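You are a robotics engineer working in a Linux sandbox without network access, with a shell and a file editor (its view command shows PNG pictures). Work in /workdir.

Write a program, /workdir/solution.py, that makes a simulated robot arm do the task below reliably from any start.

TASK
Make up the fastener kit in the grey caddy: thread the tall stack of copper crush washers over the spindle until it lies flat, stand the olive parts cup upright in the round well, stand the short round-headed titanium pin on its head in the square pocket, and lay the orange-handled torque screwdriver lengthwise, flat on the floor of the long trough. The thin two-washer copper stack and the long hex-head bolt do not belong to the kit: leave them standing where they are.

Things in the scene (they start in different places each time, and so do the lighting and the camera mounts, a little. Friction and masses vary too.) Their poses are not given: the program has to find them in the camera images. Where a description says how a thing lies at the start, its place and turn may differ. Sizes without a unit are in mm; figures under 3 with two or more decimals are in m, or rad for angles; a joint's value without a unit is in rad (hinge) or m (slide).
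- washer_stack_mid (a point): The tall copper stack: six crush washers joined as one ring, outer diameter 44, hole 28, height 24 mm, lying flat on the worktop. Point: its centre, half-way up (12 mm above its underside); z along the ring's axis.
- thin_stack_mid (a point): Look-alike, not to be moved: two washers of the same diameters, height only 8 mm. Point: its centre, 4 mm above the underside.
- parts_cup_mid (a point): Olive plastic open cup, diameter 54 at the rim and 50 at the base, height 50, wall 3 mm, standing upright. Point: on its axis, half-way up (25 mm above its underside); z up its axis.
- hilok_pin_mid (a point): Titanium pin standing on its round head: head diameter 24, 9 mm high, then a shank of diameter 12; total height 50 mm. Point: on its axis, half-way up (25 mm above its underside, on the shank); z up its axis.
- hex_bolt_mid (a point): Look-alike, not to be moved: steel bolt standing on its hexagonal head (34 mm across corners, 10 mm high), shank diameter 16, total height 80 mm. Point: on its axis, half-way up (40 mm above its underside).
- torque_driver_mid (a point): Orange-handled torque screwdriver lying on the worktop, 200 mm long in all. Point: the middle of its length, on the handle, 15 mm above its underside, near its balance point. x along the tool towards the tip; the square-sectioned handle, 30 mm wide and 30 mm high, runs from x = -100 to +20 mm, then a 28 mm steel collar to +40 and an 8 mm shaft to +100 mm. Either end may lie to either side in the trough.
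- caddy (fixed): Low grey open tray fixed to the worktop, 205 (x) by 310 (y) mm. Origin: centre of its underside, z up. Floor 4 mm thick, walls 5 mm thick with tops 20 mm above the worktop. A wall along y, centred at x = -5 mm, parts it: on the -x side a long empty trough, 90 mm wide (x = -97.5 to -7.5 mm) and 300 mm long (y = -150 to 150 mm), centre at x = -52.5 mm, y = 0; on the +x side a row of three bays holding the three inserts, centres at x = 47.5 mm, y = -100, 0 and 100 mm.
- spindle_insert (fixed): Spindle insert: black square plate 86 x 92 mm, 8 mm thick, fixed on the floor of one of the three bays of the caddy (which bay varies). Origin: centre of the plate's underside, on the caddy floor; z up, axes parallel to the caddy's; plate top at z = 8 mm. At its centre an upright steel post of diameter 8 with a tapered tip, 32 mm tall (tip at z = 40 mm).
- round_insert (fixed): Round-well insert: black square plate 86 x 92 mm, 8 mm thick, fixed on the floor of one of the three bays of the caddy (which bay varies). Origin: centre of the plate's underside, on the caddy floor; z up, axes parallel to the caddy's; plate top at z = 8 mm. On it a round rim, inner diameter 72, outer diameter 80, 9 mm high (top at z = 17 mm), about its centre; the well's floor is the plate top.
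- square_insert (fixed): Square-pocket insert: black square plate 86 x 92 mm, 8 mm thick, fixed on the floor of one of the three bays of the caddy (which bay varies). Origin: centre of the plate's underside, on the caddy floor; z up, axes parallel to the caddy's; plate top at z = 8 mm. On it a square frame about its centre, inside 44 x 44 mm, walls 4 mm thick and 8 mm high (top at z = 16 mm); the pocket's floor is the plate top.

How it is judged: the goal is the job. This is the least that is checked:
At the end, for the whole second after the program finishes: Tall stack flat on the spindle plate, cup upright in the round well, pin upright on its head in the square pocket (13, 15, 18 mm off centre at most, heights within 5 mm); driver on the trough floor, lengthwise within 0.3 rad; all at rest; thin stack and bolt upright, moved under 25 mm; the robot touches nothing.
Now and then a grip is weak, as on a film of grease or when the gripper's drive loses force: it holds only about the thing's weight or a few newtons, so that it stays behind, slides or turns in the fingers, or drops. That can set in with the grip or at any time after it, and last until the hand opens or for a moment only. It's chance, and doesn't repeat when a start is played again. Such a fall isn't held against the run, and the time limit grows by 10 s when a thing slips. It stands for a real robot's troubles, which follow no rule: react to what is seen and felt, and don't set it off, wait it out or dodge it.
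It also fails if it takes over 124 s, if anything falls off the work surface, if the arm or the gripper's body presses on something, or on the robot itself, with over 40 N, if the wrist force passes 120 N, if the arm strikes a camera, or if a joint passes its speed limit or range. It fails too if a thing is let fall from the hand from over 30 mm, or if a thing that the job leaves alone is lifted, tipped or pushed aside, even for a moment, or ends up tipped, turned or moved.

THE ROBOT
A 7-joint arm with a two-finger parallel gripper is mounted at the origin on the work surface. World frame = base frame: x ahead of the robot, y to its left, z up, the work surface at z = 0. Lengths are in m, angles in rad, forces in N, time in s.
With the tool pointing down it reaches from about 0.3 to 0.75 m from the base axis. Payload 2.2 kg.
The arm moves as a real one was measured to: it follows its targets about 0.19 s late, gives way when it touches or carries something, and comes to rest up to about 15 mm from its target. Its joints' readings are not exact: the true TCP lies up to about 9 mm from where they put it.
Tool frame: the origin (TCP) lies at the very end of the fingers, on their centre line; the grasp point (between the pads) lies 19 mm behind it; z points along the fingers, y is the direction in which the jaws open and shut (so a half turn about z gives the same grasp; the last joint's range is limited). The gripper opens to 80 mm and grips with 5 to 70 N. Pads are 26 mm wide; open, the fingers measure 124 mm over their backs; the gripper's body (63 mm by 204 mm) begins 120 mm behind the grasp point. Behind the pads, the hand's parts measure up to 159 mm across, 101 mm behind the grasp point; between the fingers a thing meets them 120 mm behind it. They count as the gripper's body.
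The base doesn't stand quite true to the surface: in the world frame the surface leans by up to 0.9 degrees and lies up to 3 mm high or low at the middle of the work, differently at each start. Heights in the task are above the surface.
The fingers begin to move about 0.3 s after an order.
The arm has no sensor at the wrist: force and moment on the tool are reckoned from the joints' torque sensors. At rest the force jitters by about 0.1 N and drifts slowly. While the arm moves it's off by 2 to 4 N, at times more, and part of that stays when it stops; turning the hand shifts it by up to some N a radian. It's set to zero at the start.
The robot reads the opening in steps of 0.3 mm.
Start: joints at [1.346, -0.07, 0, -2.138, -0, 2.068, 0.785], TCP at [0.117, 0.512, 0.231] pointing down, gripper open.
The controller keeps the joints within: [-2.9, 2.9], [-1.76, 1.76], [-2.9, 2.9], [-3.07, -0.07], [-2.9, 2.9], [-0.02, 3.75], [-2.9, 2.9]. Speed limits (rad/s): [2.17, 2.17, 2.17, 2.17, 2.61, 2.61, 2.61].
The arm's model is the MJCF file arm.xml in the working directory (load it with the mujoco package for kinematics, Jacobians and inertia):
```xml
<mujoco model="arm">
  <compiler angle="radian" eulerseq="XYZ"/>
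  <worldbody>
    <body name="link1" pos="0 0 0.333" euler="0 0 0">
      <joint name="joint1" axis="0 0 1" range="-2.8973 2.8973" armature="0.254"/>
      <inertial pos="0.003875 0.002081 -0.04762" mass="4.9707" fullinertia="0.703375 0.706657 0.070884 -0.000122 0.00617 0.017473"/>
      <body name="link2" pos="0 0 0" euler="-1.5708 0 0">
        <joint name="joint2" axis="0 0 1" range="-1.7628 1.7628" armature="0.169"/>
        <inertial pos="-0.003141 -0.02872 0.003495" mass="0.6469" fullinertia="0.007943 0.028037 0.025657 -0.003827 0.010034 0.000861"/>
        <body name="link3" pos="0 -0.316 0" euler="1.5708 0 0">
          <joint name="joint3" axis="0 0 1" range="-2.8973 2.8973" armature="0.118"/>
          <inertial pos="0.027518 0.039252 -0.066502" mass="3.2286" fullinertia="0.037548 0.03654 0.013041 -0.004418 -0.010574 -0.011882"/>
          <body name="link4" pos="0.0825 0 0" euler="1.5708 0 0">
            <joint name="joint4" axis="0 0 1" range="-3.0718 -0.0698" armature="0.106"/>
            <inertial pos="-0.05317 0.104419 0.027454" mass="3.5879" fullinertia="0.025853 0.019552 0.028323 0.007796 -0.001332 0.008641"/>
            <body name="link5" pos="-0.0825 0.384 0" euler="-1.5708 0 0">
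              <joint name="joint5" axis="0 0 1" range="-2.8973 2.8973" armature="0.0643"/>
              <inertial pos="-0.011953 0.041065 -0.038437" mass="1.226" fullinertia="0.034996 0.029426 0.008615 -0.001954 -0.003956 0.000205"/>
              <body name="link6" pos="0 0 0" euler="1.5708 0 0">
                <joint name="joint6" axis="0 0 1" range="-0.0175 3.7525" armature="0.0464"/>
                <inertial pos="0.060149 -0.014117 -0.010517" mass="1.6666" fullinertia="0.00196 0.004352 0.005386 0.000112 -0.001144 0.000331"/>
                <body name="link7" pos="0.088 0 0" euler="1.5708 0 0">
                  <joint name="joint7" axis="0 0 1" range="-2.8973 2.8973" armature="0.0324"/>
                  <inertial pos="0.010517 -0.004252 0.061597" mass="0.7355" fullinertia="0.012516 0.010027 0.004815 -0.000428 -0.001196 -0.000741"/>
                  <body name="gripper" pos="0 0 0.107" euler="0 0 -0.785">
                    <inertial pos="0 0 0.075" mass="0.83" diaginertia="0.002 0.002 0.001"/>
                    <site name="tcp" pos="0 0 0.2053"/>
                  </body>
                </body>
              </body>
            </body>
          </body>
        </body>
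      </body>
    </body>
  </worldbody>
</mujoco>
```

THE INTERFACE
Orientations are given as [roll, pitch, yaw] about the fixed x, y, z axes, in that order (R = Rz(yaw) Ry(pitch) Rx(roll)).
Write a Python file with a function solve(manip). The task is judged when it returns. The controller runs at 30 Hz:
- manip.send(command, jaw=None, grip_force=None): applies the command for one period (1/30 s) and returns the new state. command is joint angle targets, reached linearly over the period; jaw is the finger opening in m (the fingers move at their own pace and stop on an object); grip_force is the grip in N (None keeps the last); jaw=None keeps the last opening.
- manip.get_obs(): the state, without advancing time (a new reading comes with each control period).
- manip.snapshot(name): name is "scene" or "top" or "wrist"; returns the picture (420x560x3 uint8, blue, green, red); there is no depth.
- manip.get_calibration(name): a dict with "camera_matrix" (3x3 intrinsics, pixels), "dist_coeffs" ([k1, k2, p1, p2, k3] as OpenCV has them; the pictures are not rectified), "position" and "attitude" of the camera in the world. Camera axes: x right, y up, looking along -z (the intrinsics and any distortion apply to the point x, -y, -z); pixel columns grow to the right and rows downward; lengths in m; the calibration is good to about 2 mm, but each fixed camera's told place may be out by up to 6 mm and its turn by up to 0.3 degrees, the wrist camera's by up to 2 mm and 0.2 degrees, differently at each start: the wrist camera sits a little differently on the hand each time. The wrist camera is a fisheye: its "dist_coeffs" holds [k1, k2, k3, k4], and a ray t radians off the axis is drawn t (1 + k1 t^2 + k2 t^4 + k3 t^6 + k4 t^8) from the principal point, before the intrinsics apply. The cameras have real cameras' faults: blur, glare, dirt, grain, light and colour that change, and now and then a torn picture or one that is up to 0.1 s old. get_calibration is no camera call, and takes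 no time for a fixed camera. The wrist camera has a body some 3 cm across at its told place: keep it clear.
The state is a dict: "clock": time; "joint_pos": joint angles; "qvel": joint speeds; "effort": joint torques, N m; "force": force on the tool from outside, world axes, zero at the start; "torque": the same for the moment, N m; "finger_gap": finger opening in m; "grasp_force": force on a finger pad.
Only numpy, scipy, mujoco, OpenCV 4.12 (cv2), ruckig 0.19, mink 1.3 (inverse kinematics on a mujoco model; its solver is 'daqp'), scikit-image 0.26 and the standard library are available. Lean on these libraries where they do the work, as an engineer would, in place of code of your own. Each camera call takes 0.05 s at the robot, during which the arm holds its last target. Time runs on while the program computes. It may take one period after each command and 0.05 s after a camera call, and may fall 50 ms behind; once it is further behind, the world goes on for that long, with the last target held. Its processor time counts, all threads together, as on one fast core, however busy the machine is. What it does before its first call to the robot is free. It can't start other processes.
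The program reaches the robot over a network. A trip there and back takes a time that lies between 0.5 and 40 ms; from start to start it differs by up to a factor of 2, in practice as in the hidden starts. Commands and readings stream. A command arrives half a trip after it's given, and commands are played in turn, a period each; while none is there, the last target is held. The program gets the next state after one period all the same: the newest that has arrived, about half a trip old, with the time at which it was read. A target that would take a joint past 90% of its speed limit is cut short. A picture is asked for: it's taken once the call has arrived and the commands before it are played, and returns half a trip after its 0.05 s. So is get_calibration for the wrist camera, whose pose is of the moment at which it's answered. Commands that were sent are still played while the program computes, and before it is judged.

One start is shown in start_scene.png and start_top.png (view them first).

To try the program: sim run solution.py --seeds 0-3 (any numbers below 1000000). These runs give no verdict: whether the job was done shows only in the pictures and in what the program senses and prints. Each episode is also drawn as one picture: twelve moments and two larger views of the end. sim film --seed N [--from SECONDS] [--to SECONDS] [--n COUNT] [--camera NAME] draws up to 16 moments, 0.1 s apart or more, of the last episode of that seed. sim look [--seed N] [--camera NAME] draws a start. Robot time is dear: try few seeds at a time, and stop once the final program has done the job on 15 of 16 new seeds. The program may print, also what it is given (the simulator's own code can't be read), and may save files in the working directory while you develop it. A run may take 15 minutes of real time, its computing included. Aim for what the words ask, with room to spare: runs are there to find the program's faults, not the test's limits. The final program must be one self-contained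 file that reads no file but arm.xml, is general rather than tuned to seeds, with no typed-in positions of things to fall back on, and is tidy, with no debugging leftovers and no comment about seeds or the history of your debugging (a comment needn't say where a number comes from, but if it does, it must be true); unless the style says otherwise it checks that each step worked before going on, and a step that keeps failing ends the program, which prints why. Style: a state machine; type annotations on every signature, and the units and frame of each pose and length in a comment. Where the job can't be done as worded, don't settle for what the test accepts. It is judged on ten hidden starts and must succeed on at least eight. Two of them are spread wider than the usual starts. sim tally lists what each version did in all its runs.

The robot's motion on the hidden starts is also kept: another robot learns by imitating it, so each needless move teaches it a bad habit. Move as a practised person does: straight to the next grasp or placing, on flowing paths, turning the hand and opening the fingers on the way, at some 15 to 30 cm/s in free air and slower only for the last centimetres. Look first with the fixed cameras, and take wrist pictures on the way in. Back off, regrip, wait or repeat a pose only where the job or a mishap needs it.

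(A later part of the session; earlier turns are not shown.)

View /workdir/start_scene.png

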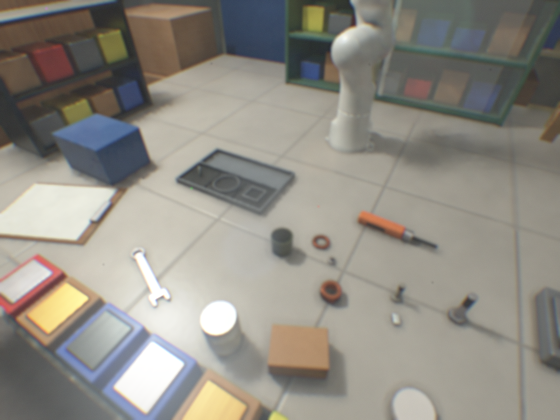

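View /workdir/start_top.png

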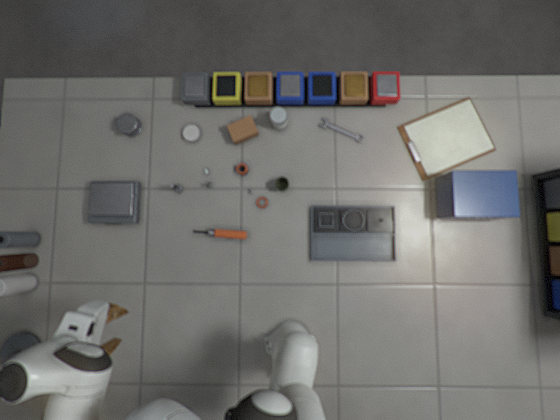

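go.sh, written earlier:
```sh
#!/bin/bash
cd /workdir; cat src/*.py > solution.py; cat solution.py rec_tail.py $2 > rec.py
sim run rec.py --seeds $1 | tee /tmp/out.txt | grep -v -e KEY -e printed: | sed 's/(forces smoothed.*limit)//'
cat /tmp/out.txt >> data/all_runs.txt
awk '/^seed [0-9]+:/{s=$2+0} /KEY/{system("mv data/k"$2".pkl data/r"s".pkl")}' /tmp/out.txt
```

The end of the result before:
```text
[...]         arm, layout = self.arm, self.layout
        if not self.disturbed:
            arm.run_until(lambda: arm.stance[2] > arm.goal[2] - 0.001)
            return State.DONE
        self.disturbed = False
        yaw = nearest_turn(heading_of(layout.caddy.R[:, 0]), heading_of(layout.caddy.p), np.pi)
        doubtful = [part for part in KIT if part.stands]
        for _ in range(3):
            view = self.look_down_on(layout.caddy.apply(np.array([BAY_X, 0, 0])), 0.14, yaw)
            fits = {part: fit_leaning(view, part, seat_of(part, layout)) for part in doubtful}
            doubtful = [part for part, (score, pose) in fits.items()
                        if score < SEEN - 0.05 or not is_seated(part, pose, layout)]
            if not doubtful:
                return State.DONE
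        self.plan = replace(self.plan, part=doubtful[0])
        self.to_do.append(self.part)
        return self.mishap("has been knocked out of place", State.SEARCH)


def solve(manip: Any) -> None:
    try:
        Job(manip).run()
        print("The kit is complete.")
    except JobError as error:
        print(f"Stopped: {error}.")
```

```bash
cd /workdir && cat src/d_map.py src/e_survey.py; cat go.sh rec_tail.py; cat t13.py; cat ed.py
```

```bash
cd /workdir && cat show.py forces.py stats.py ends.py f1.py; ls data | head -100; sim tally
```

```text
# --------------------------------------------------------------------------- fixed cameras

WORKTOP = Grid(np.array([0.16, -0.7]), (7, 14), 0.002, 50)
REACH = (0.28, 0.79)  # distances from the base axis at which things are looked for, m
CELLS = WORKTOP.points(0.0).astype(np.float32)  # m, world
CELL_RADII = np.hypot(CELLS[..., 0], CELLS[..., 1])
REACHABLE = (CELL_RADII > REACH[0]) & (CELL_RADII < REACH[1])


def cells_near(points: Array, radius: float) -> Array:
    """Mask of the worktop cells within the radius (m) of any of the world points (m)."""
    mask = np.zeros(WORKTOP.size, np.uint8)
    for row, column in (np.atleast_2d(points)[:, :2] - WORKTOP.corner) / WORKTOP.cell:
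        cv2.circle(mask, (round(column), round(row)), round(radius / WORKTOP.cell), 1, -1)
    return mask > 0


def annulus(inner: float, outer: float) -> Array:
    """Worktop kernel that averages between two radii (m)."""
    n = round(outer / WORKTOP.cell)
    radius = np.hypot(*np.mgrid[-n:n + 1, -n:n + 1]) * WORKTOP.cell
    inside = (radius >= inner) & (radius <= outer)
    return (inside / inside.sum()).astype(np.float32)


def stands_out(plan: Array, inner: float, outer: float) -> Array:
    """Mean of a worktop map between two radii (m), less its mean just outside them."""
    return (cv2.filter2D(plan, -1, annulus(inner, outer))
            - cv2.filter2D(np.maximum(plan, 0), -1, annulus(outer + 0.008, outer + 0.016)))


def spread(plan: Array, radius: float) -> Array:
    """Highest value of a worktop map within the radius (m)."""
    return cv2.dilate(plan, (annulus(0, radius) > 0).astype(np.uint8))


def peaks(plan: Array, allowed: Array, count: int, apart: float) -> list[tuple[float, Array]]:
    """Scores and world points (m, z = 0) of a worktop map's best peaks, some way (m) apart."""
    plan = np.where(allowed & (plan >= spread(plan, 0.004)), plan, -np.inf)
    found = []
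    for _ in range(count):
        found.append(WORKTOP.peak(plan, 0.0))
        plan[cells_near(found[-1][1], apart)] = -np.inf
    return found


class FixedView(View):
    """A fixed camera's picture, with how dark and how red it is against the worktop."""

    def __init__(self, images: Sequence[Array], camera: Camera) -> None:
        image = np.mean(images, axis=0, dtype=np.float32)
        large = cv2.resize(image, None, fx=2, fy=2, interpolation=cv2.INTER_CUBIC)
        super().__init__(large, camera.zoomed(2), 1.2, 0.015)
        small = cv2.resize(image, None, fx=0.5, fy=0.5).astype(np.uint8)
        ground = cv2.log(cv2.medianBlur(small, 29).astype(np.float32) + 20.0)
        blue, green, red = cv2.split(self.tones - cv2.resize(ground, None, fx=4, fy=4))
        self.dark = -(blue + green + red) / 3
        self.red = red - green

    def plan(self, image: Array, z: float) -> Array:
        """One of this view's images drawn on the worktop grid at height z (m)."""
        return sample(image, WORKTOP.pixels(self.camera, z))

    def ring_map(self) -> Array:
        return stands_out(np.clip(self.plan(self.red, 0.014), -0.1, 0.25), 0.013, 0.022)

    def cup_map(self) -> Array:
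        return stands_out(np.minimum(self.plan(self.dark - np.maximum(self.red, 0), 0.028), 0.8),
                          0, 0.025)

    def spot_map(self, z: float, radius: float) -> Array:
        """Darkness of a spot of about this radius (m) at height z (m)."""
        plan = self.plan(self.dark, z)
        sigma = radius / WORKTOP.cell
        return blur(plan, 0.4 * sigma) - blur(plan, 1.6 * sigma)


def best_placing(plan: Array, pattern: Callable[[Array, Array], Array], half: float,
                 allowed: Array, headings: Iterable[float]) -> tuple[float, Array, float]:
    """Slide and turn a pattern, a function of x and y (m) within +-half, over a worktop map.

    Returns the best score with its world point (m, z = 0) and heading (rad).
    """
    n = round(half / WORKTOP.cell / 2)
    x, y = np.mgrid[-n:n + 1, -n:n + 1] * 2 * WORKTOP.cell
    coarse = cv2.pyrDown(plan)
    grid = replace(WORKTOP, cell=2 * WORKTOP.cell)
    trials = []
    for heading in headings:
        c, s = np.cos(heading), np.sin(heading)
        kernel = pattern(c * x + s * y, c * y - s * x).astype(np.float32)
        scores = np.where(allowed[::2, ::2], cv2.filter2D(coarse, -1, kernel), -np.inf)
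        trials.append((*grid.peak(scores, 0.0), heading))
    return max(trials, key=lambda trial: trial[0])


def patch(x: Array, y: Array, half_x: float, half_y: float, band: float = np.inf) -> Array:
    """Kernel that averages over a rectangle, or over a band inside its border. Sizes in m."""
    inward = np.minimum(half_x - np.abs(x), half_y - np.abs(y))
    inside = (inward > 0) & (inward < band)
    return inside / inside.sum()


def find_caddy(top: FixedView) -> Pose:
    """The caddy's world pose (m), but for a half turn: a dark rectangle of its size."""
    def border(x: Array, y: Array) -> Array:
        return patch(x, y, 0.1225, 0.175, 0.02) - patch(x, y, 0.1025, 0.155, 0.02)

    contrast, point, heading = best_placing(top.plan(top.tones.max(2), 0.015), border, 0.215,
                                            REACHABLE & (CELL_RADII < 0.74), np.arange(-1.55, 1.6, 0.1))
    if contrast < 0.08:
        raise JobError("the caddy is not to be seen")
    return Pose(point, turn(UP * heading))


def find_driver(top: FixedView, allowed: Array) -> Pose:
    """The driver's world pose (m): an orange bar, with the dark shaft beyond one end."""
    def handle(x: Array, y: Array) -> Array:
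        return patch(x, y, 0.06, 0.015) - 2 * patch(x, y, 0.08, 0.035, 0.012)

    contrast, point, heading = best_placing(np.clip(top.plan(top.red, 0.02), 0, 0.3), handle, 0.09,
                                            allowed, np.arange(0, np.pi, 0.1))
    if contrast < 0.04:
        raise JobError("the driver is not to be seen")

    def shaft_contrast(pose: Pose) -> float:
        lines = [np.linspace((0, y, 0.05), (0, y, 0.095), 12) for y in np.arange(-7, 8) * 0.003]
        across = sample(top.dark, top.camera.project(pose.apply(np.array(lines)))).mean(1)
        return float(across[4:11].max() - max(across[:4].min(), across[11:].min()))

    ways = [Pose(point + 0.015 * UP + 0.04 * lying(h)[:, 2], lying(h)) for h in (heading, heading + np.pi)]
    ways = [top.refine(DRIVER, way, ON_LEVEL) for way in ways]
    return max(ways, key=lambda way: shaft_contrast(way) + 2 * top.score(DRIVER, way)[0])


ON_LEVEL = np.array([0.006, 0.006, 0, 0, 0, 0.06])  # a pose's freedom on a level floor, m and rad
BAY_ORDERS = tuple(itertools.permutations(BAY_YS))  # y of spindle, well and pocket, m, caddy frame


def bay_evidence(view: View, caddy: Pose) -> Array:
    """How well the inserts' edges show for each of BAY_ORDERS, with the caddy at a world pose."""
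    shown = {y: [np.prod(view.score(Shape((solid,), 0.004), caddy)) for solid in insert_solids(y, y)]
             for y in BAY_YS}
    return np.array([shown[well][0] + shown[pocket][1] for _, well, pocket in BAY_ORDERS])


@dataclass
class Layout:
    """Where things are. Poses and points in m, world frame."""
    caddy: Pose
    bay_votes: Array  # evidence for each of BAY_ORDERS
    poses: dict[Shape, Pose]
    spare_pins: list[Pose]  # where else the pin may be, should a close look not find it
    oddments: list[Array]  # small loose hardware, which the fingers keep away from

    @property
    def bays(self) -> dict[Shape, float]:
        """y (m, caddy frame) of the bay that each thing goes into."""
        return dict(zip((STACK, CUP, PIN), BAY_ORDERS[self.bay_votes.argmax()]))

    @property
    def caddy_shape(self) -> Shape:
        return Shape(CADDY_WALLS + PLATES + insert_solids(self.bays[CUP], self.bays[PIN]), 0.008)


def upright(shape: Shape, point: Array) -> Pose:
    """World pose (m) of the shape standing on the worktop below a world point."""
    return Pose(np.array([point[0], point[1], -shape.solids[0].z0]), np.eye(3))


def find_stacks(top: FixedView, scene: FixedView, allowed: Array) -> dict[Shape, Pose]:
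    """World poses (m) of the two copper rings. The tall one's hole is in its own shade."""
    rings = []
    for colour, point in peaks(top.ring_map() + spread(scene.ring_map(), 0.022), allowed, 6, 0.035):
        edges, pose = top.find(THIN_STACK, upright(THIN_STACK, point), 0.004)
        thin, tall = (scene.find(shape, upright(shape, point), 0.024)[0] for shape in (THIN_STACK, STACK))
        hole = sample(blur(top.dark + top.red, 1.5), top.camera.project(pose.p[None, None])).item()
        rings.append((2 * colour + edges + max(thin, tall), hole + 2 * (tall - thin), pose.p))
    rings = sorted(sorted(rings, key=lambda ring: ring[0])[-2:], key=lambda ring: ring[1])
    return {shape: top.find(shape, upright(shape, ring[2]), 0.008)[1]
            for shape, ring in zip((THIN_STACK, STACK), rings)}


def find_studs(top: FixedView, scene: FixedView, allowed: Array,
               among: Array) -> tuple[dict[Shape, Pose], list[Pose]]:
    """World poses (m) of pin and bolt, and the next likeliest ones for the pin.

    From the side each shows the dark band of its thread, at a height of its own. Places far
    from the other parts, whose middle is the world point `among` (m), count for less.
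    """
    away = np.hypot(CELLS[..., 0] - among[0], CELLS[..., 1] - among[1])
    allowed = allowed & (away < 0.55)
    found = {}
    for shape, outline, band_z, band_radius in ((PIN, DISTANT_PIN, 0.040, 0.005), (BOLT, BOLT, 0.058, 0.007)):  # m
        above, aside = (view.score_map(outline, np.eye(3), -shape.solids[0].z0, WORKTOP, allowed)
                        for view in (top, scene))
        band = np.clip(scene.spot_map(band_z, band_radius), 0, 0.2)
        plan = above + spread(aside + 1.5 * band, 0.007) - np.maximum(away - 0.3, 0)
        found[shape] = peaks(plan, allowed, 4, 0.03)
    pin, bolt = max(((a, b) for a in found[PIN] for b in found[BOLT] if flat_distance(a[1], b[1]) > 0.035),
                    key=lambda pair: pair[0][0] + pair[1][0])
    spares = [upright(PIN, point) for _, point in found[PIN]
              if min(flat_distance(point, pin[1]), flat_distance(point, bolt[1])) > 0.03]
    return {PIN: upright(PIN, pin[1]), BOLT: upright(BOLT, bolt[1])}, spares


def find_oddments(top: FixedView, scene: FixedView, allowed: Array) -> list[Array]:
    """World points (m) of small loose hardware: specks that both cameras see at one place."""
    def specks(view: FixedView) -> Array:
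        plan = blur(view.plan(view.dark, 0.005), 2.5)
        xx, xy, yy = (cv2.Sobel(plan, -1, 2 - k, k, scale=2.5 ** 2 / 4) for k in range(3))
        return np.abs(xx + yy) - np.hypot(xx - yy, 2 * xy)

    both = np.sqrt(np.maximum(specks(top), 0) * np.maximum(spread(specks(scene), 0.008), 0))
    return [point for score, point in peaks(both, allowed, 12, 0.02) if score > 0.05]


def survey(top: FixedView, scene: FixedView) -> Layout:
    """Map the worktop, and shift the scene camera into agreement with the top one."""
    walls = Shape(CADDY_WALLS, 0.008)
    outline = top.refine(walls, find_caddy(top), ON_LEVEL)
    allowed = REACHABLE & (Box(-1, 1, 0.1025, 0.155).depth(outline.local(CELLS)) < -0.012)
    poses = {DRIVER: find_driver(top, allowed)}
    allowed &= ~cells_near(DRIVER.points(poses[DRIVER]), 0.003)
    contrast, point = peaks(top.cup_map() + spread(scene.cup_map(), 0.022), allowed, 1, 0.04)[0]
    if contrast < 0.3:
        raise JobError("the cup is not to be seen")
    poses[CUP] = top.find(CUP, upright(CUP, point), 0.008)[1]
    shaft = cells_near(poses[DRIVER].apply(np.linspace(0.05, 0.1, 11)[:, None] * UP), 0.012)
    poses |= find_stacks(top, scene, (allowed | shaft) & ~cells_near(poses[CUP].p, 0.04))

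    round_things = (CUP, STACK, THIN_STACK)
    shift = np.median([poses[s].p - scene.find(s, poses[s], 0.024)[1].p for s in round_things], axis=0)
    scene.camera = replace(scene.camera, pose=scene.camera.pose.moved(shift))
    allowed &= ~cells_near(np.array([poses[s].p for s in round_things]), 0.037)
    allowed &= ~cells_near(DRIVER.points(poses[DRIVER]), 0.015)
    studs, spare_pins = find_studs(top, scene, allowed, np.mean([pose.p for pose in poses.values()], 0))
    oddments = find_oddments(top, scene, allowed & ~cells_near(np.array([s.p for s in studs.values()]), 0.032))

    ways = [Pose(outline.p, outline.R @ turn(UP * angle)) for angle in (0, np.pi)]
    votes = [sum(bay_evidence(view, view.refine(walls, way, ON_LEVEL)) for view in (top, scene))
             for way in ways]
    best = int(np.argmax(np.max(votes, axis=1)))
    return Layout(top.refine(walls, ways[best], ON_LEVEL), votes[best], poses | studs, spare_pins, oddments)


#!/bin/bash
cd /workdir; cat src/*.py > solution.py; cat solution.py rec_tail.py $2 > rec.py
sim run rec.py --seeds $1 | tee /tmp/out.txt | grep -v -e KEY -e printed: | sed 's/(forces smoothed.*limit)//'
cat /tmp/out.txt >> data/all_runs.txt
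awk '/^seed [0-9]+:/{s=$2+0} /KEY/{system("mv data/k"$2".pkl data/r"s".pkl")}' /tmp/out.txt


# ---- development recorder
import pickle as _pk, traceback as _tb
_LOG=dict(steps=[],pics=[],ev=[],fits=[],cal={})
_solve=solve
_NM={STACK:'stack',THIN_STACK:'thin',CUP:'cup',PIN:'pin',BOLT:'bolt',DRIVER:'driver'}
_J=[None]
class _M:
    def __init__(s,m): s.m=m
    def get_obs(s): return s.m.get_obs()
    def get_calibration(s,n): _LOG['cal'].setdefault(n,(s.m.get_calibration(n),s.m.get_obs())); return _LOG['cal'][n][0]
    def snapshot(s,n):
        im=s.m.snapshot(n); _LOG['pics'].append((n,im,s.m.get_obs())); return im
    def send(s,c,jaw=None,grip_force=None):
        jaw,grip_force=_fault(_J[0],jaw,grip_force)
        o=s.m.send(c,jaw=jaw,grip_force=grip_force); a=_J[0].arm
        _LOG['steps'].append((np.array(c),jaw,o,a.stance.copy(),interpolate(o["clock"]-SERVO_DELAY,*zip(*a.trail)),a.goal.copy(),a.trim.copy())); return o
def _fault(j,jaw,f): return jaw,f
def _wrap(name):
    f=getattr(Job,name)
    def g(self):
        _J[0]=self; self._state=name
        _LOG['ev'].append((self.manip.get_obs()['clock'],name,self.plan.part.name if hasattr(self,'plan') else '',{_NM[k]:(v.p,v.R) for k,v in self.layout.poses.items()}|{'caddy':(self.layout.caddy.p,self.layout.caddy.R),'votes':self.layout.bay_votes.copy()} if hasattr(self,'layout') else None)); return f(self)
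    setattr(Job,name,g)
for _s in State:
    if _s is not State.DONE: _wrap(_s.name.lower())
_sc=View.score
def _score(self,shape,pose):
    r=_sc(self,shape,pose)
    if not isinstance(self,FixedView) and (shape in _NM or len(shape.solids)>3): _LOG['fits'].append((len(_LOG['pics'])-1,_NM.get(shape,'caddy'),pose.p,pose.R,r,self.camera.pose.p,self.camera.pose.R,_J[0]._state))
    return r
View.score=_score
def solve(manip):
    try: _solve(_M(manip))
    except Exception: print(_tb.format_exc())
    finally:
        k=int(abs(_LOG['cal']['top'][0]['position'][0]*1e7)); print('KEY',k); _pk.dump(_LOG,open(f'data/k{k}.pkl','wb'))
from replay import *
rows=[];TT={}
for i in sys.argv[1:]:
  G=loadr(i); last=None
  for k,p in enumerate(G['pics']):
    if p[0]!='wrist': continue
    t0=time.process_time(); v,hand,L,part,st,im,t=rebuild(G,k); e=[e for e in G['ev'] if e[0]<t][-1][0]
    if st not in('carry','reach'): continue
    sh=L.caddy_shape if st=='carry' else part.shape
    if e!=last: T=Tracker(L.caddy,CADDY_FREEDOM) if st=='carry' else Tracker(L.poses[sh],np.array([.006,.006,.002 if sh is PIN else .005,0,0,.04])); p0=T.pose; last=e; rows.append(f"{st} {part.name[-3:]} {i:3} {t:4.1f} ")
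    if st=='carry' and part.stands: v.hide(part.shape.points(hand@Pose(np.array([0,0,-.005]),np.diag([1.,-1,-1]))))
    ok=T.update(v,sh); TT.setdefault(st,[]).append(time.process_time()-t0)
    w=lambda q:seat_of(part,replace(L,caddy=q)).p if st=='carry' else q.p
    rows[-1]+=(f"{v.score(sh,T.sightings[-1])[0]*100:.0f}:"+'%3.0f%3.0f%3.0f'%tuple((w(T.sightings[-1])-w(p0))*1e3)+'? '[int(T.sure)] if ok else '     miss    ')+'|'
print(*sorted(rows),{k:np.mean(v) for k,v in TT.items()},sep='\n')
import glob
def rep(a,b,n=1):
    hits=[f for f in sorted(glob.glob('src/*.py')) if a in open(f).read()]
    assert hits, 'missing: '+a
    assert n==0 or sum(open(f).read().count(a) for f in hits)==n, 'ambiguous: '+a
    for f in hits: s=open(f).read(); open(f,'w').write(s.replace(a,b))
def between(a,b,new):
    f,=[f for f in glob.glob('src/*.py') if a in open(f).read()]; s=open(f).read(); i=s.index(a); j=s.index(b,i+1) if b else len(s)
    open(f,'w').write(s[:i]+new+s[j:])
```

```text
from dev import *; from solution import *; import sys
np.set_printoptions(precision=1,suppress=True,linewidth=190)
SH={'stack':STACK,'thin':THIN_STACK,'cup':CUP,'pin':PIN,'bolt':BOLT,'driver':DRIVER}
def loadr(i): return pickle.load(open(f'data/r{i}.pkl','rb'))
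if __name__=='__main__':
    G=loadr(sys.argv[1]); t0,t1=(float(sys.argv[2]),float(sys.argv[3])) if len(sys.argv)>3 else (0,999)
    S=[s for s in G['steps'] if t0<=s[2]['clock']<=t1]; t=np.array([s[2]['clock'] for s in S]); p=np.array([fk(s[2]['joint_pos'])[0] for s in S]); st,ex,go,tr=[np.array([s[k] for s in S]) for k in (3,4,5,6)]
    v=np.gradient(p,t+np.arange(len(t))*1e-6,axis=0)
    plot(t,[('z',np.c_[p[:,2],st[:,2],go[:,2]]),('speed',np.clip(np.c_[np.linalg.norm(v,axis=1),v[:,2]],-.5,.5)),('err',ex[:,:3]-p),('togoal',np.clip(go[:,:2]-p[:,:2],-.015,.015)),('yaw',st[:,3:]),('F',[s[2]['force'] for s in S]),('gap/gf',[(s[2]['finger_gap']*1e3,s[2]['grasp_force'],s[1]*1e3) for s in S])],'pics/p.png',H=170)
    print(' '.join(f'{e[0]:.1f}:{e[1]}' for e in G['ev'] if t0<=e[0]<=t1))
    cam=Camera.from_calibration(G['cal']['wrist'][0]); mount=Pose(*fk(G['cal']['wrist'][1]['joint_pos'])).inverse()@cam.pose
    _,w,pk=BAY_ORDERS[G['ev'][-1][3]['votes'].argmax()]; SH['caddy']=Shape(CADDY_WALLS+insert_solids(w,pk),.008)
    T=[]
    for k,(n,im,o) in enumerate(G['pics']):
        if n!='wrist' or not t0<=o['clock']<=t1: continue
        im=im.copy(); F={f[1]:f for f in G['fits'] if f[0]==k}
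        for _,nm,P,R,r,cp,cR,state in F.values():
            c=replace(cam,pose=Pose(cp,cR)); over(im,c,SH[nm],Pose(P,R),r=1); h=(c.pose@mount.inverse()).inverse()@Pose(P,R)
            print(f"{o['clock']:.2f} {state} {nm} {P*1e3} sc {r[0]:.2f} {r[1]:.2f}",*(('tool',h.p*1e3,h.R[:,2]*100) if nm!='caddy' else (round(heading_of(R[:,0]),3),)))
        cv2.putText(im,f"{o['clock']:.2f}",(185,130),0,.5,(255,255,0)); T.append(im if len(sys.argv)>4 else im[110:350,180:450])
    if T: cv2.imwrite('pics/t.png',tile(T,3 if len(sys.argv)>4 else 7))
from show import *
for i in sys.argv[1:]:
    G=loadr(i); S=G['steps']; t=np.array([s[2]['clock'] for s in S]); F=np.array([s[2]['force'] for s in S]); gf=np.array([s[2]['grasp_force'] for s in S])
    ev=lambda x:[e for e in G['ev'] if e[0]<x][-1]; o=[];last=-9;lw=-9
    for k in range(16,len(t)):
        d=F[k]-np.median(F[k-15:k+1],0); e=ev(t[k])
        if np.linalg.norm(d)>7.5 and d[2]>-3 and t[k]-last>.5: last=t[k]; o.append(f"{t[k]:.1f} {e[1]} {e[2][-5:]} {max(np.linalg.norm(F[k:k+4]-F[k]+d,axis=1)):.0f}N")
        if e[1]=='carry' and gf[k]<22 and t[k]-lw>3: lw=t[k]; o.append(f"\n      weak {t[k]:.1f} {e[2]} z={S[k][3][2]*1e3:.0f} {gf[k-2:k+22].round().astype(int)}\n")
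        if e[1] in('reach',) and gf[k]>.3 and t[k]-lw>1: lw=t[k]; o.append(f"TOUCH {t[k]:.1f} {e[2]} {gf[k:k+5].max():.1f}")
    print(i,' | '.join(o))
from show import *
def at(G,t): return min(G['steps'],key=lambda s:abs(s[2]['clock']-t))
rows=[]
for i in sys.argv[1:]:
    G=loadr(i); E=G['ev']; cam=Camera.from_calibration(G['cal']['wrist'][0]); mount=Pose(*fk(G['cal']['wrist'][1]['joint_pos'])).inverse()@cam.pose
    for k,e in enumerate(E):
        if e[1]=='release' and E[k-1][1]=='carry' and E[k-2][1]=='grip':
            n=e[2].split()[-1]; part=[p for p in KIT if p.name==e[2]][0]; c=E[k-1]; h=Pose(*fk(at(G,c[0])[2]['joint_pos'])); h2=Pose(*fk(at(G,e[0]+.15)[2]['joint_pos'])); cad=Pose(*e[3]['caddy'])
            half=part.origin_height(c[3][n][1]); fl=PLATE_TOP if part.stands else TROUGH_FLOOR
            fits=lambda t0,t1,nm:list({f[0]:f for f in G['fits'] if f[1]==nm and t0<G['pics'][f[0]][2]['clock']<=t1}.values())
            ih=[((Pose(f[5],f[6])@mount.inverse()).inverse()@Pose(f[2],f[3])).p for f in fits(c[0],e[0],n)] or [np.zeros(3)*np.nan]
            F=[s[2]['force'][2] for s in G['steps'] if E[k-2][0]-.4<s[2]['clock']<c[0]]
            o=cad.local(E[k+2][3][n][0]) if k+2<len(E) else np.zeros(3)
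            rows.append(f"{n:6s} {i:>3} tips: est {(h.p[2]-c[3][n][0][2]+half)*1e3:5.1f} inhand {(half+np.median(ih,0)[2])*1e3:5.1f} contact {(h2.p[2]-cad.p[2]-fl)*1e3:5.1f} | xy {np.median(ih,0)[:2]*1e3} gap {at(G,c[0]+.3)[2]['finger_gap']*1e3:.1f} knock {max(F)-np.median(F):.1f} seat {((o[0]-(BAY_X if part.stands else TROUGH_X))*1e3):.0f},{((o[1]+.05)%.1-.05)*1e3:.0f} zs {np.array([f[2][2]-half for f in fits(E[k-3][0],c[0],n)])*1e3} sc {[round(f[4][0]*100) for f in fits(E[k-3][0],c[0],n)]} cad {np.array([f[2][2] for f in fits(c[0],e[0],'caddy')])*1e3}")
print(*sorted(rows),sep='\n')
from dev import *; import sys,glob,os
T=[]
for s in sys.argv[1:]:
    f=max(glob.glob(f'pics/film_*_{s}.png'),key=os.path.getmtime); im=cv2.imread(f)[675:]
    x=np.hstack([im[:400,:600],cv2.resize(im[110:310,720:1070],None,fx=2,fy=2,interpolation=cv2.INTER_CUBIC)]); cv2.putText(x,s,(5,50),0,1,(0,255,255),2); T.append(cv2.resize(x,None,fx=.75,fy=.75,interpolation=cv2.INTER_AREA))
cv2.imwrite('pics/e.png',tile(T,2))


_F={'done':set(),'t':None}
def _fault(j,jaw,f):
    key=int(abs(_LOG['cal']['top'][0]['position'][0]*1e7)); rng=np.random.default_rng(key)
    which=dict(zip(_WHICH,rng.uniform(.75,2.4,4)))
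    n=j.plan.part.name.split()[-1] if hasattr(j,'plan') else ''
    if j._state=='carry' and n in which and (n not in _F['done'] or _F['t']==_LOG['ev'][-1][0]) and j.arm.clock-_LOG['ev'][-1][0]>which[n]-.3:
        _F['done'].add(n)
        if _F['t']!=_LOG['ev'][-1][0]: _F['t']=_LOG['ev'][-1][0]; _F['at']=j.arm.clock
        if j.arm.clock<_F['at']+.4: return j.part.widest+.002,f
    return jaw,f
_WHICH=['pin','driver']
a2.pkl
a3.pkl
all_runs.txt
exp1.pkl
m2.pkl
m3.pkl
m4.pkl
m5.pkl
model.pkl
model_full.pkl
r10.pkl
r11.pkl
r12.pkl
r13.pkl
r14.pkl
r15.pkl
r16.pkl
r2.pkl
r3.pkl
r4.pkl
r5.pkl
r6.pkl
r7.pkl
r8.pkl
r9.pkl
rf6.pkl
rf7.pkl
rf8.pkl
rf9.pkl
rg10.pkl
rg6.pkl
rg7.pkl
rg9.pkl
rh10.pkl
rh11.pkl
rh12.pkl
rh13.pkl
rh14.pkl
rh15.pkl
rh16.pkl
rh9.pkl
s0.pkl
s1.pkl
s10.pkl
s11.pkl
s12.pkl
s13.pkl
s14.pkl
s15.pkl
s16.pkl
s17.pkl
s2.pkl
s3.pkl
s4.pkl
s5.pkl
s6.pkl
s7.pkl
s8.pkl
s9.pkl
version 1, grab.py: 2 runs, on seeds 0-1; peak wrist force 0 N, highest fall 0 mm, largest shift of a thing to be left alone 0 mm
version 2, grab.py: 16 runs, on seeds 2-17; peak wrist force 0 N, highest fall 0 mm, largest shift of a thing to be left alone 0 mm
version 3, exp1.py: 1 runs, on seeds 2; peak wrist force 12 N, highest fall 0 mm, largest shift of a thing to be left alone 0 mm
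version 4, rec.py: 2 runs, on seeds 2-3; peak wrist force 21 N, highest fall 4 mm, largest shift of a thing to be left alone 0 mm
version 5, rec.py: 4 runs, on seeds 2-5; peak wrist force 10 N, highest fall 18 mm, largest shift of a thing to be left alone 5 mm
version 6, rec.py: 2 runs, on seeds 6-7; peak wrist force 9 N, highest fall 86 mm, largest shift of a thing to be left alone 0 mm
version 7, rec.py: 2 runs, on seeds 8-9; peak wrist force 13 N, highest fall 74 mm, largest shift of a thing to be left alone 0 mm
version 8, rec.py: 2 runs, on seeds 6-7; peak wrist force 12 N, highest fall 67 mm, largest shift of a thing to be left alone 0 mm
version 9, rec.py: 2 runs, on seeds 9-10; peak wrist force 10 N, highest fall 79 mm, largest shift of a thing to be left alone 0 mm
version 10, rec.py: 8 runs, on seeds 9-16; peak wrist force 20 N, highest fall 2 mm, largest shift of a thing to be left alone 5 mm
The program as it stands hasn't run.
```

```bash
cd /workdir && grep -n "^seed" data/all_runs.txt | cut -c1-420; cat replay.py | head -40
```

```bash
cd /workdir && cat src/*.py > solution.py && python -m cProfile -s tottime t13.py h10 h11 h12 h14 h15 h16 2>&1 | grep -A32 -e "carry': " -e "reach': "| cut -c1-170
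```

```text
1:seed 2: ran (39.5 s, 0.92 s of it while the program computed)
6:seed 3: ran (44.31 s, 1.09 s of it while the program computed)
12:seed 2 drawn, picture: /workdir/pics/film_21_2.png
13:seed 3 drawn, picture: /workdir/pics/film_21_3.png
15:seed 2: ran (35.37 s, 1.57 s of it while the program computed)
20:seed 3: ran (35.23 s, 1.35 s of it while the program computed)
25:seed 4: ran (39.29 s, 1.42 s of it while the program computed)
30:seed 5: ran (42.13 s, 1.82 s of it while the program computed)
36:seed 2 drawn, picture: /workdir/pics/film_25_2.png
37:seed 3 drawn, picture: /workdir/pics/film_25_3.png
38:seed 4 drawn, picture: /workdir/pics/film_25_4.png
39:seed 5 drawn, picture: /workdir/pics/film_25_5.png
41:seed 6: ran (34.88 s, 2.29 s of it while the program computed)
47:seed 7: ran (53.8 s, 7.42 s of it while the program computed)
54:seed 6 drawn, picture: /workdir/pics/film_27_6.png
55:seed 7 drawn, picture: /workdir/pics/film_27_7.png
57:seed 8: ran (50.29 s, 3.34 s of it while the program computed)
67:seed 9: ran (23.8 s, 11.0 s of it while the program computed)
73:seed 8 drawn, picture: /workdir/pics/film_29_8.png
74:seed 9 drawn, picture: /workdir/pics/film_29_9.png
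76:seed 6: ran (20.41 s, 2.49 s of it while the program computed)
82:seed 7: ran (77.58 s, 4.1 s of it while the program computed)
91:seed 6 drawn, picture: /workdir/pics/film_31_6.png
92:seed 7 drawn, picture: /workdir/pics/film_31_7.png
94:seed 9: ran (53.77 s, 6.09 s of it while the program computed)
104:seed 10: ran (42.24 s, 1.26 s of it while the program computed)
110:seed 9 drawn, picture: /workdir/pics/film_33_9.png
111:seed 10 drawn, picture: /workdir/pics/film_33_10.png
113:seed 9: ran (42.91 s, 1.05 s of it while the program computed)
120:seed 10: ran (36.38 s, 1.13 s of it while the program computed)
125:seed 11: ran (35.57 s, 1.09 s of it while the program computed)
130:seed 12: ran (37.88 s, 1.03 s of it while the program computed)
136:seed 13: ran (34.32 s, 0.93 s of it while the program computed)
141:seed 14: ran (36.19 s, 1.03 s of it while the program computed)
146:seed 15: ran (35.43 s, 1.12 s of it while the program computed)
151:seed 16: ran (46.47 s, 1.11 s of it while the program computed)
159:seed 9 drawn, picture: /workdir/pics/film_41_9.png
160:seed 10 drawn, picture: /workdir/pics/film_41_10.png
161:seed 11 drawn, picture: /workdir/pics/film_41_11.png
162:seed 12 drawn, picture: /workdir/pics/film_41_12.png
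163:seed 13 drawn, picture: /workdir/pics/film_41_13.png
164:seed 14 drawn, picture: /workdir/pics/film_41_14.png
165:seed 15 drawn, picture: /workdir/pics/film_41_15.png
166:seed 16 drawn, picture: /workdir/pics/film_41_16.png
import os; os.system('cat src/*.py > solution.py')
from show import *; import solution,time
PART={p.name.split()[-1]:p for p in KIT}
def rebuild(G,k):
    n,im,o=G['pics'][k]; cam=Camera.from_calibration(G['cal']['wrist'][0]); mount=Pose(*fk(G['cal']['wrist'][1]['joint_pos'])).inverse()@cam.pose
    R=[s[2] for s in G['steps'] if o['clock']-.5<s[2]['clock']<o['clock']]+[o]
    hand=Pose(*fk(interpolate(o['clock']-PICTURE_AGE,[r['clock'] for r in R],[r['joint_pos'] for r in R])))
    v=WristView(im,replace(cam,pose=hand@mount),hand,o['finger_gap'],flat_distance(hand.p,fk(o['joint_pos'])[0])/.06)
    e=[e for e in G['ev'] if e[0]<o['clock']][-1]
    L=Layout(Pose(*e[3]['caddy']),e[3]['votes'],{SH[n]:Pose(*e[3][n]) for n in SH},[],[])
    return v,hand,L,PART[e[2].split()[-1]],e[1],im.copy(),o['clock']
if __name__=='__main__':
  T=[]; fl=solution.fit_leaning
  def fl2(v,p,s): r=fl(v,p,s); print('     ',s.p*1e3,s.R[:,2]*100,'->',round(r[0],2),r[1].p*1e3,r[1].R[:,2]*100); return r
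  if os.environ.get('V'): solution.fit_leaning=fl2
  last=[]
  for nm in ('pin_fits','coloured_fits'):
    def w(*a,f=getattr(solution,nm)): last[:]=f(*a); return last
    setattr(solution,nm,w)
  for i in sys.argv[1:]:
    G=loadr(i)
    for k,p in enumerate(G['pics']):
        if p[0]!='wrist' or [e for e in G['ev'] if e[0]<p[2]['clock']][-1][1]!='search': continue
        v,hand,L,part,st,im,t=rebuild(G,k); t0=time.process_time()
        find_fallen(v,part,L,L.poses[part.shape].p,.13 if hand.p[2]<.18 else .3)
        last.sort(key=lambda x:-x[0]); s,pose=last[0] if last else (0,L.poses[part.shape]); print('      ',*[f'{a:.2f} {b.p*1e3} {b.R[:,2]*10}' for a,b in last[1:4]])
        print(i,round(t,1),part.name,round(s,2),pose.p*1e3,pose.R[:,2]*100,round(time.process_time()-t0,2)); over(im,v.camera,part.shape,pose,r=4); T+=[im,cv2.resize(crop(p[1],v.camera.project(pose.p),70,4)[70:490],(560,420))]
  cv2.imwrite('pics/t.png',cv2.resize(tile(T,4),None,fx=.85,fy=.85))
```

```text
{'reach': np.float64(0.07292485992929294), 'carry': np.float64(0.2211335063510639)}
         1205869 function calls (1178643 primitive calls) in 11.152 seconds

   Ordered by: internal time

   ncalls  tottime  percall  cumtime  percall filename:lineno(function)
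      223    1.939    0.009    1.939    0.009 {matchTemplate}
      220    0.841    0.004    2.467    0.011 solution.py:328(__init__)
      606    0.720    0.001    0.720    0.001 {GaussianBlur}
      193    0.439    0.002    1.529    0.008 solution.py:445(refine)
     3905    0.345    0.000    0.345    0.000 {projectPoints}
      440    0.320    0.001    0.320    0.001 {Scharr}
      166    0.305    0.002    1.323    0.008 solution.py:422(sweep)
      660    0.303    0.000    0.303    0.000 {transform}
    34303    0.283    0.000    0.283    0.000 {method 'reduce' of 'numpy.ufunc' objects}
        6    0.217    0.036    0.217    0.036 {built-in method _pickle.load}
      220    0.201    0.001    3.062    0.014 replay.py:4(rebuild)
     1026    0.196    0.000    0.274    0.000 solution.py:144(outlines)
    85/82    0.193    0.002    0.199    0.002 {built-in method _imp.create_dynamic}
     1709    0.180    0.000    0.180    0.000 {remap}
     7523    0.175    0.000    0.175    0.000 {method 'astype' of 'numpy.ndarray' objects}
      166    0.170    0.001    0.170    0.001 {method 'take' of 'numpy.ndarray' objects}
      223    0.164    0.001    0.164    0.001 {warpAffine}
      359    0.149    0.000    0.393    0.001 solution.py:417(edge_profiles)
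     1026    0.136    0.000    0.136    0.000 solution.py:136(depth)
     3905    0.125    0.000    0.539    0.000 solution.py:262(project)
      220    0.125    0.001    0.125    0.001 {log}
     2590    0.110    0.000    0.640    0.000 solution.py:355(draw)
      369    0.105    0.000    1.002    0.003 solution.py:210(edges_seen_from)
     3625    0.097    0.000    0.097    0.000 solution.py:51(apply)
      498    0.081    0.000    0.081    0.000 {built-in method marshal.loads}
      909    0.081    0.000    0.081    0.000 {method 'read' of '_io.BufferedReader' objects}
      549    0.080    0.000    0.080    0.000 solution.py:100(depth)
```

```bash
cd /workdir && cat > clear.py <<'E'
from show import *
for i in sys.argv[1:]:
    G=loadr(i); E=G['ev']; L=E[1][3]; o=[]
    for nm in ('bolt','thin'):
        pts=SH[nm].points(Pose(*L[nm])); best=(9,)
        for s in G['steps'][::2]:
            p,R=fk(s[2]['joint_pos'])
            if flat_distance(p,L[nm][0])>.15: continue
            c=hand_clearance(np.r_[p,heading_of(R[:,0]),s[3][4]],s[2]['finger_gap'],pts)
            if c<best[0]: best=(c,s[2]['clock'])
        if best[0]<9: e=[e for e in E if e[0]<=best[1]][-1]; o.append(f"{nm} {best[0]*1e3:.0f} mm @{best[1]:.1f} {e[1]} {e[2]}")
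    print(i,' | '.join(o))
E
python clear.py 2 3 4 5 h9 h10 h11 h12 h13 h14 h15 h16; python forces.py 2 3 4 5
```

```text
2 bolt 46 mm @6.2 carry cup | thin 133 mm @6.2 carry cup
3 bolt 26 mm @4.9 grip cup | thin 41 mm @5.1 grip cup
4 bolt 18 mm @13.9 grip pin | thin 90 mm @21.3 reach driver
5 bolt 31 mm @29.2 reach washer stack | thin 35 mm @5.2 grip cup
h9 bolt 36 mm @16.6 reach pin | thin 17 mm @29.3 grip driver
h10 bolt 30 mm @27.0 reach washer stack | thin 138 mm @4.2 reach cup
h11 bolt 45 mm @11.4 reach pin | thin 132 mm @6.8 carry cup
h12 bolt 32 mm @21.3 grip driver | thin 39 mm @29.0 reach washer stack
h13 bolt 41 mm @12.8 grip pin | thin 34 mm @5.0 grip cup
h14 bolt -13 mm @28.9 reach driver | thin 70 mm @11.1 reach cup
h15 bolt 84 mm @11.2 reach pin | thin 36 mm @29.6 grip washer stack
h16 bolt 13 mm @39.4 grip washer stack
2 9.5 carry cup 10N | 16.7 carry pin 17N | 20.6 grip river 12N | 25.7 carry river 12N | 
      weak 30.3 washer stack z=90 [30 30 20 15 30 30 30 30 30 30 30 30 30 30 30 30 30 30 30 30 30 30 30 30]

3 16.8 carry pin 9N | 25.6 carry river 9N
4 
      weak 6.4 cup z=100 [30 30 12  5  3 30 30 30 30 30 30 30 30 30 30 30 30 30 30 30 30 30 30 30]
 | 9.0 carry cup 8N | 18.9 carry pin 8N | 36.8 carry stack 9N
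5 8.2 carry cup 9N | 16.7 carry pin 11N | 21.2 grip river 10N | 
      weak 31.7 washer stack z=66 [30 22 13 12 11  0  0  0  0  0  0  0  0  0  0  0  0  0  0  0  0  0  0  0]
```

```bash
cd /workdir && for s in 2 3 4 5; do sim film --seed $s --from 0 --to 60 --n 2 --camera top; done
```

```text
picture: /workdir/pics/part_2_2.png
picture: /workdir/pics/part_3_3.png
picture: /workdir/pics/part_4_4.png
picture: /workdir/pics/part_5_5.png
```

```bash
cd /workdir && python -c "
import cv2,numpy as np
T=[cv2.imread(f'pics/part_{s}_{s}.png') for s in (2,3,4,5)];print(T[0].shape)
cv2.imwrite('pics/t.png',np.vstack(T))"
```

View /workdir/pics/t.png

```text
(450, 1200, 3)
```

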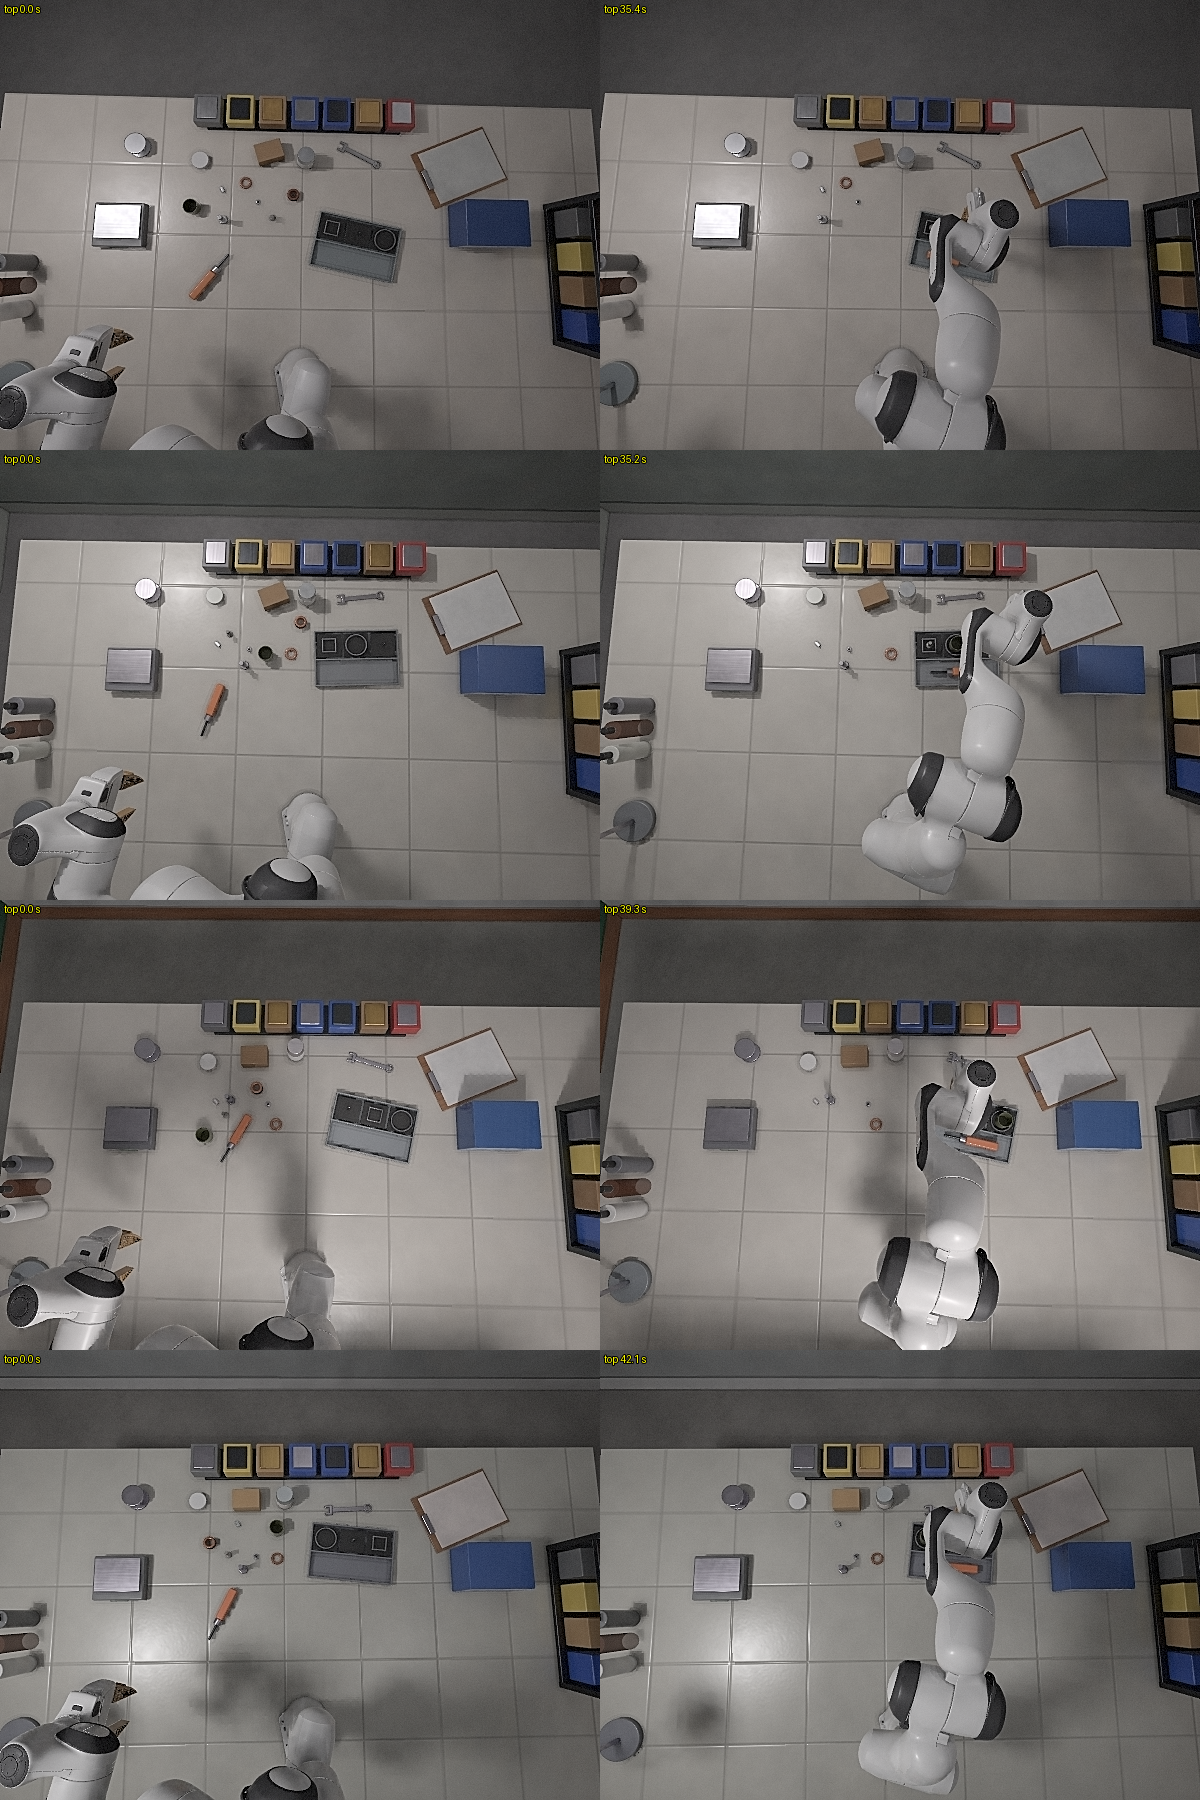

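```bash
cd /workdir && python -c "
import cv2,numpy as np
R=[]
for s in (2,3,4,5):
    im=cv2.imread(f'pics/part_{s}_{s}.png'); a,b=[cv2.resize(im[150:250,o+175:o+315],None,fx=4,fy=4,interpolation=cv2.INTER_CUBIC) for o in (0,600)]
    R.append(np.hstack([a,b,np.clip(128+2*(a.astype(int)-b),0,255).astype(np.uint8)]))
cv2.imwrite('pics/t.png',np.vstack(R))"
```

View /workdir/pics/t.png

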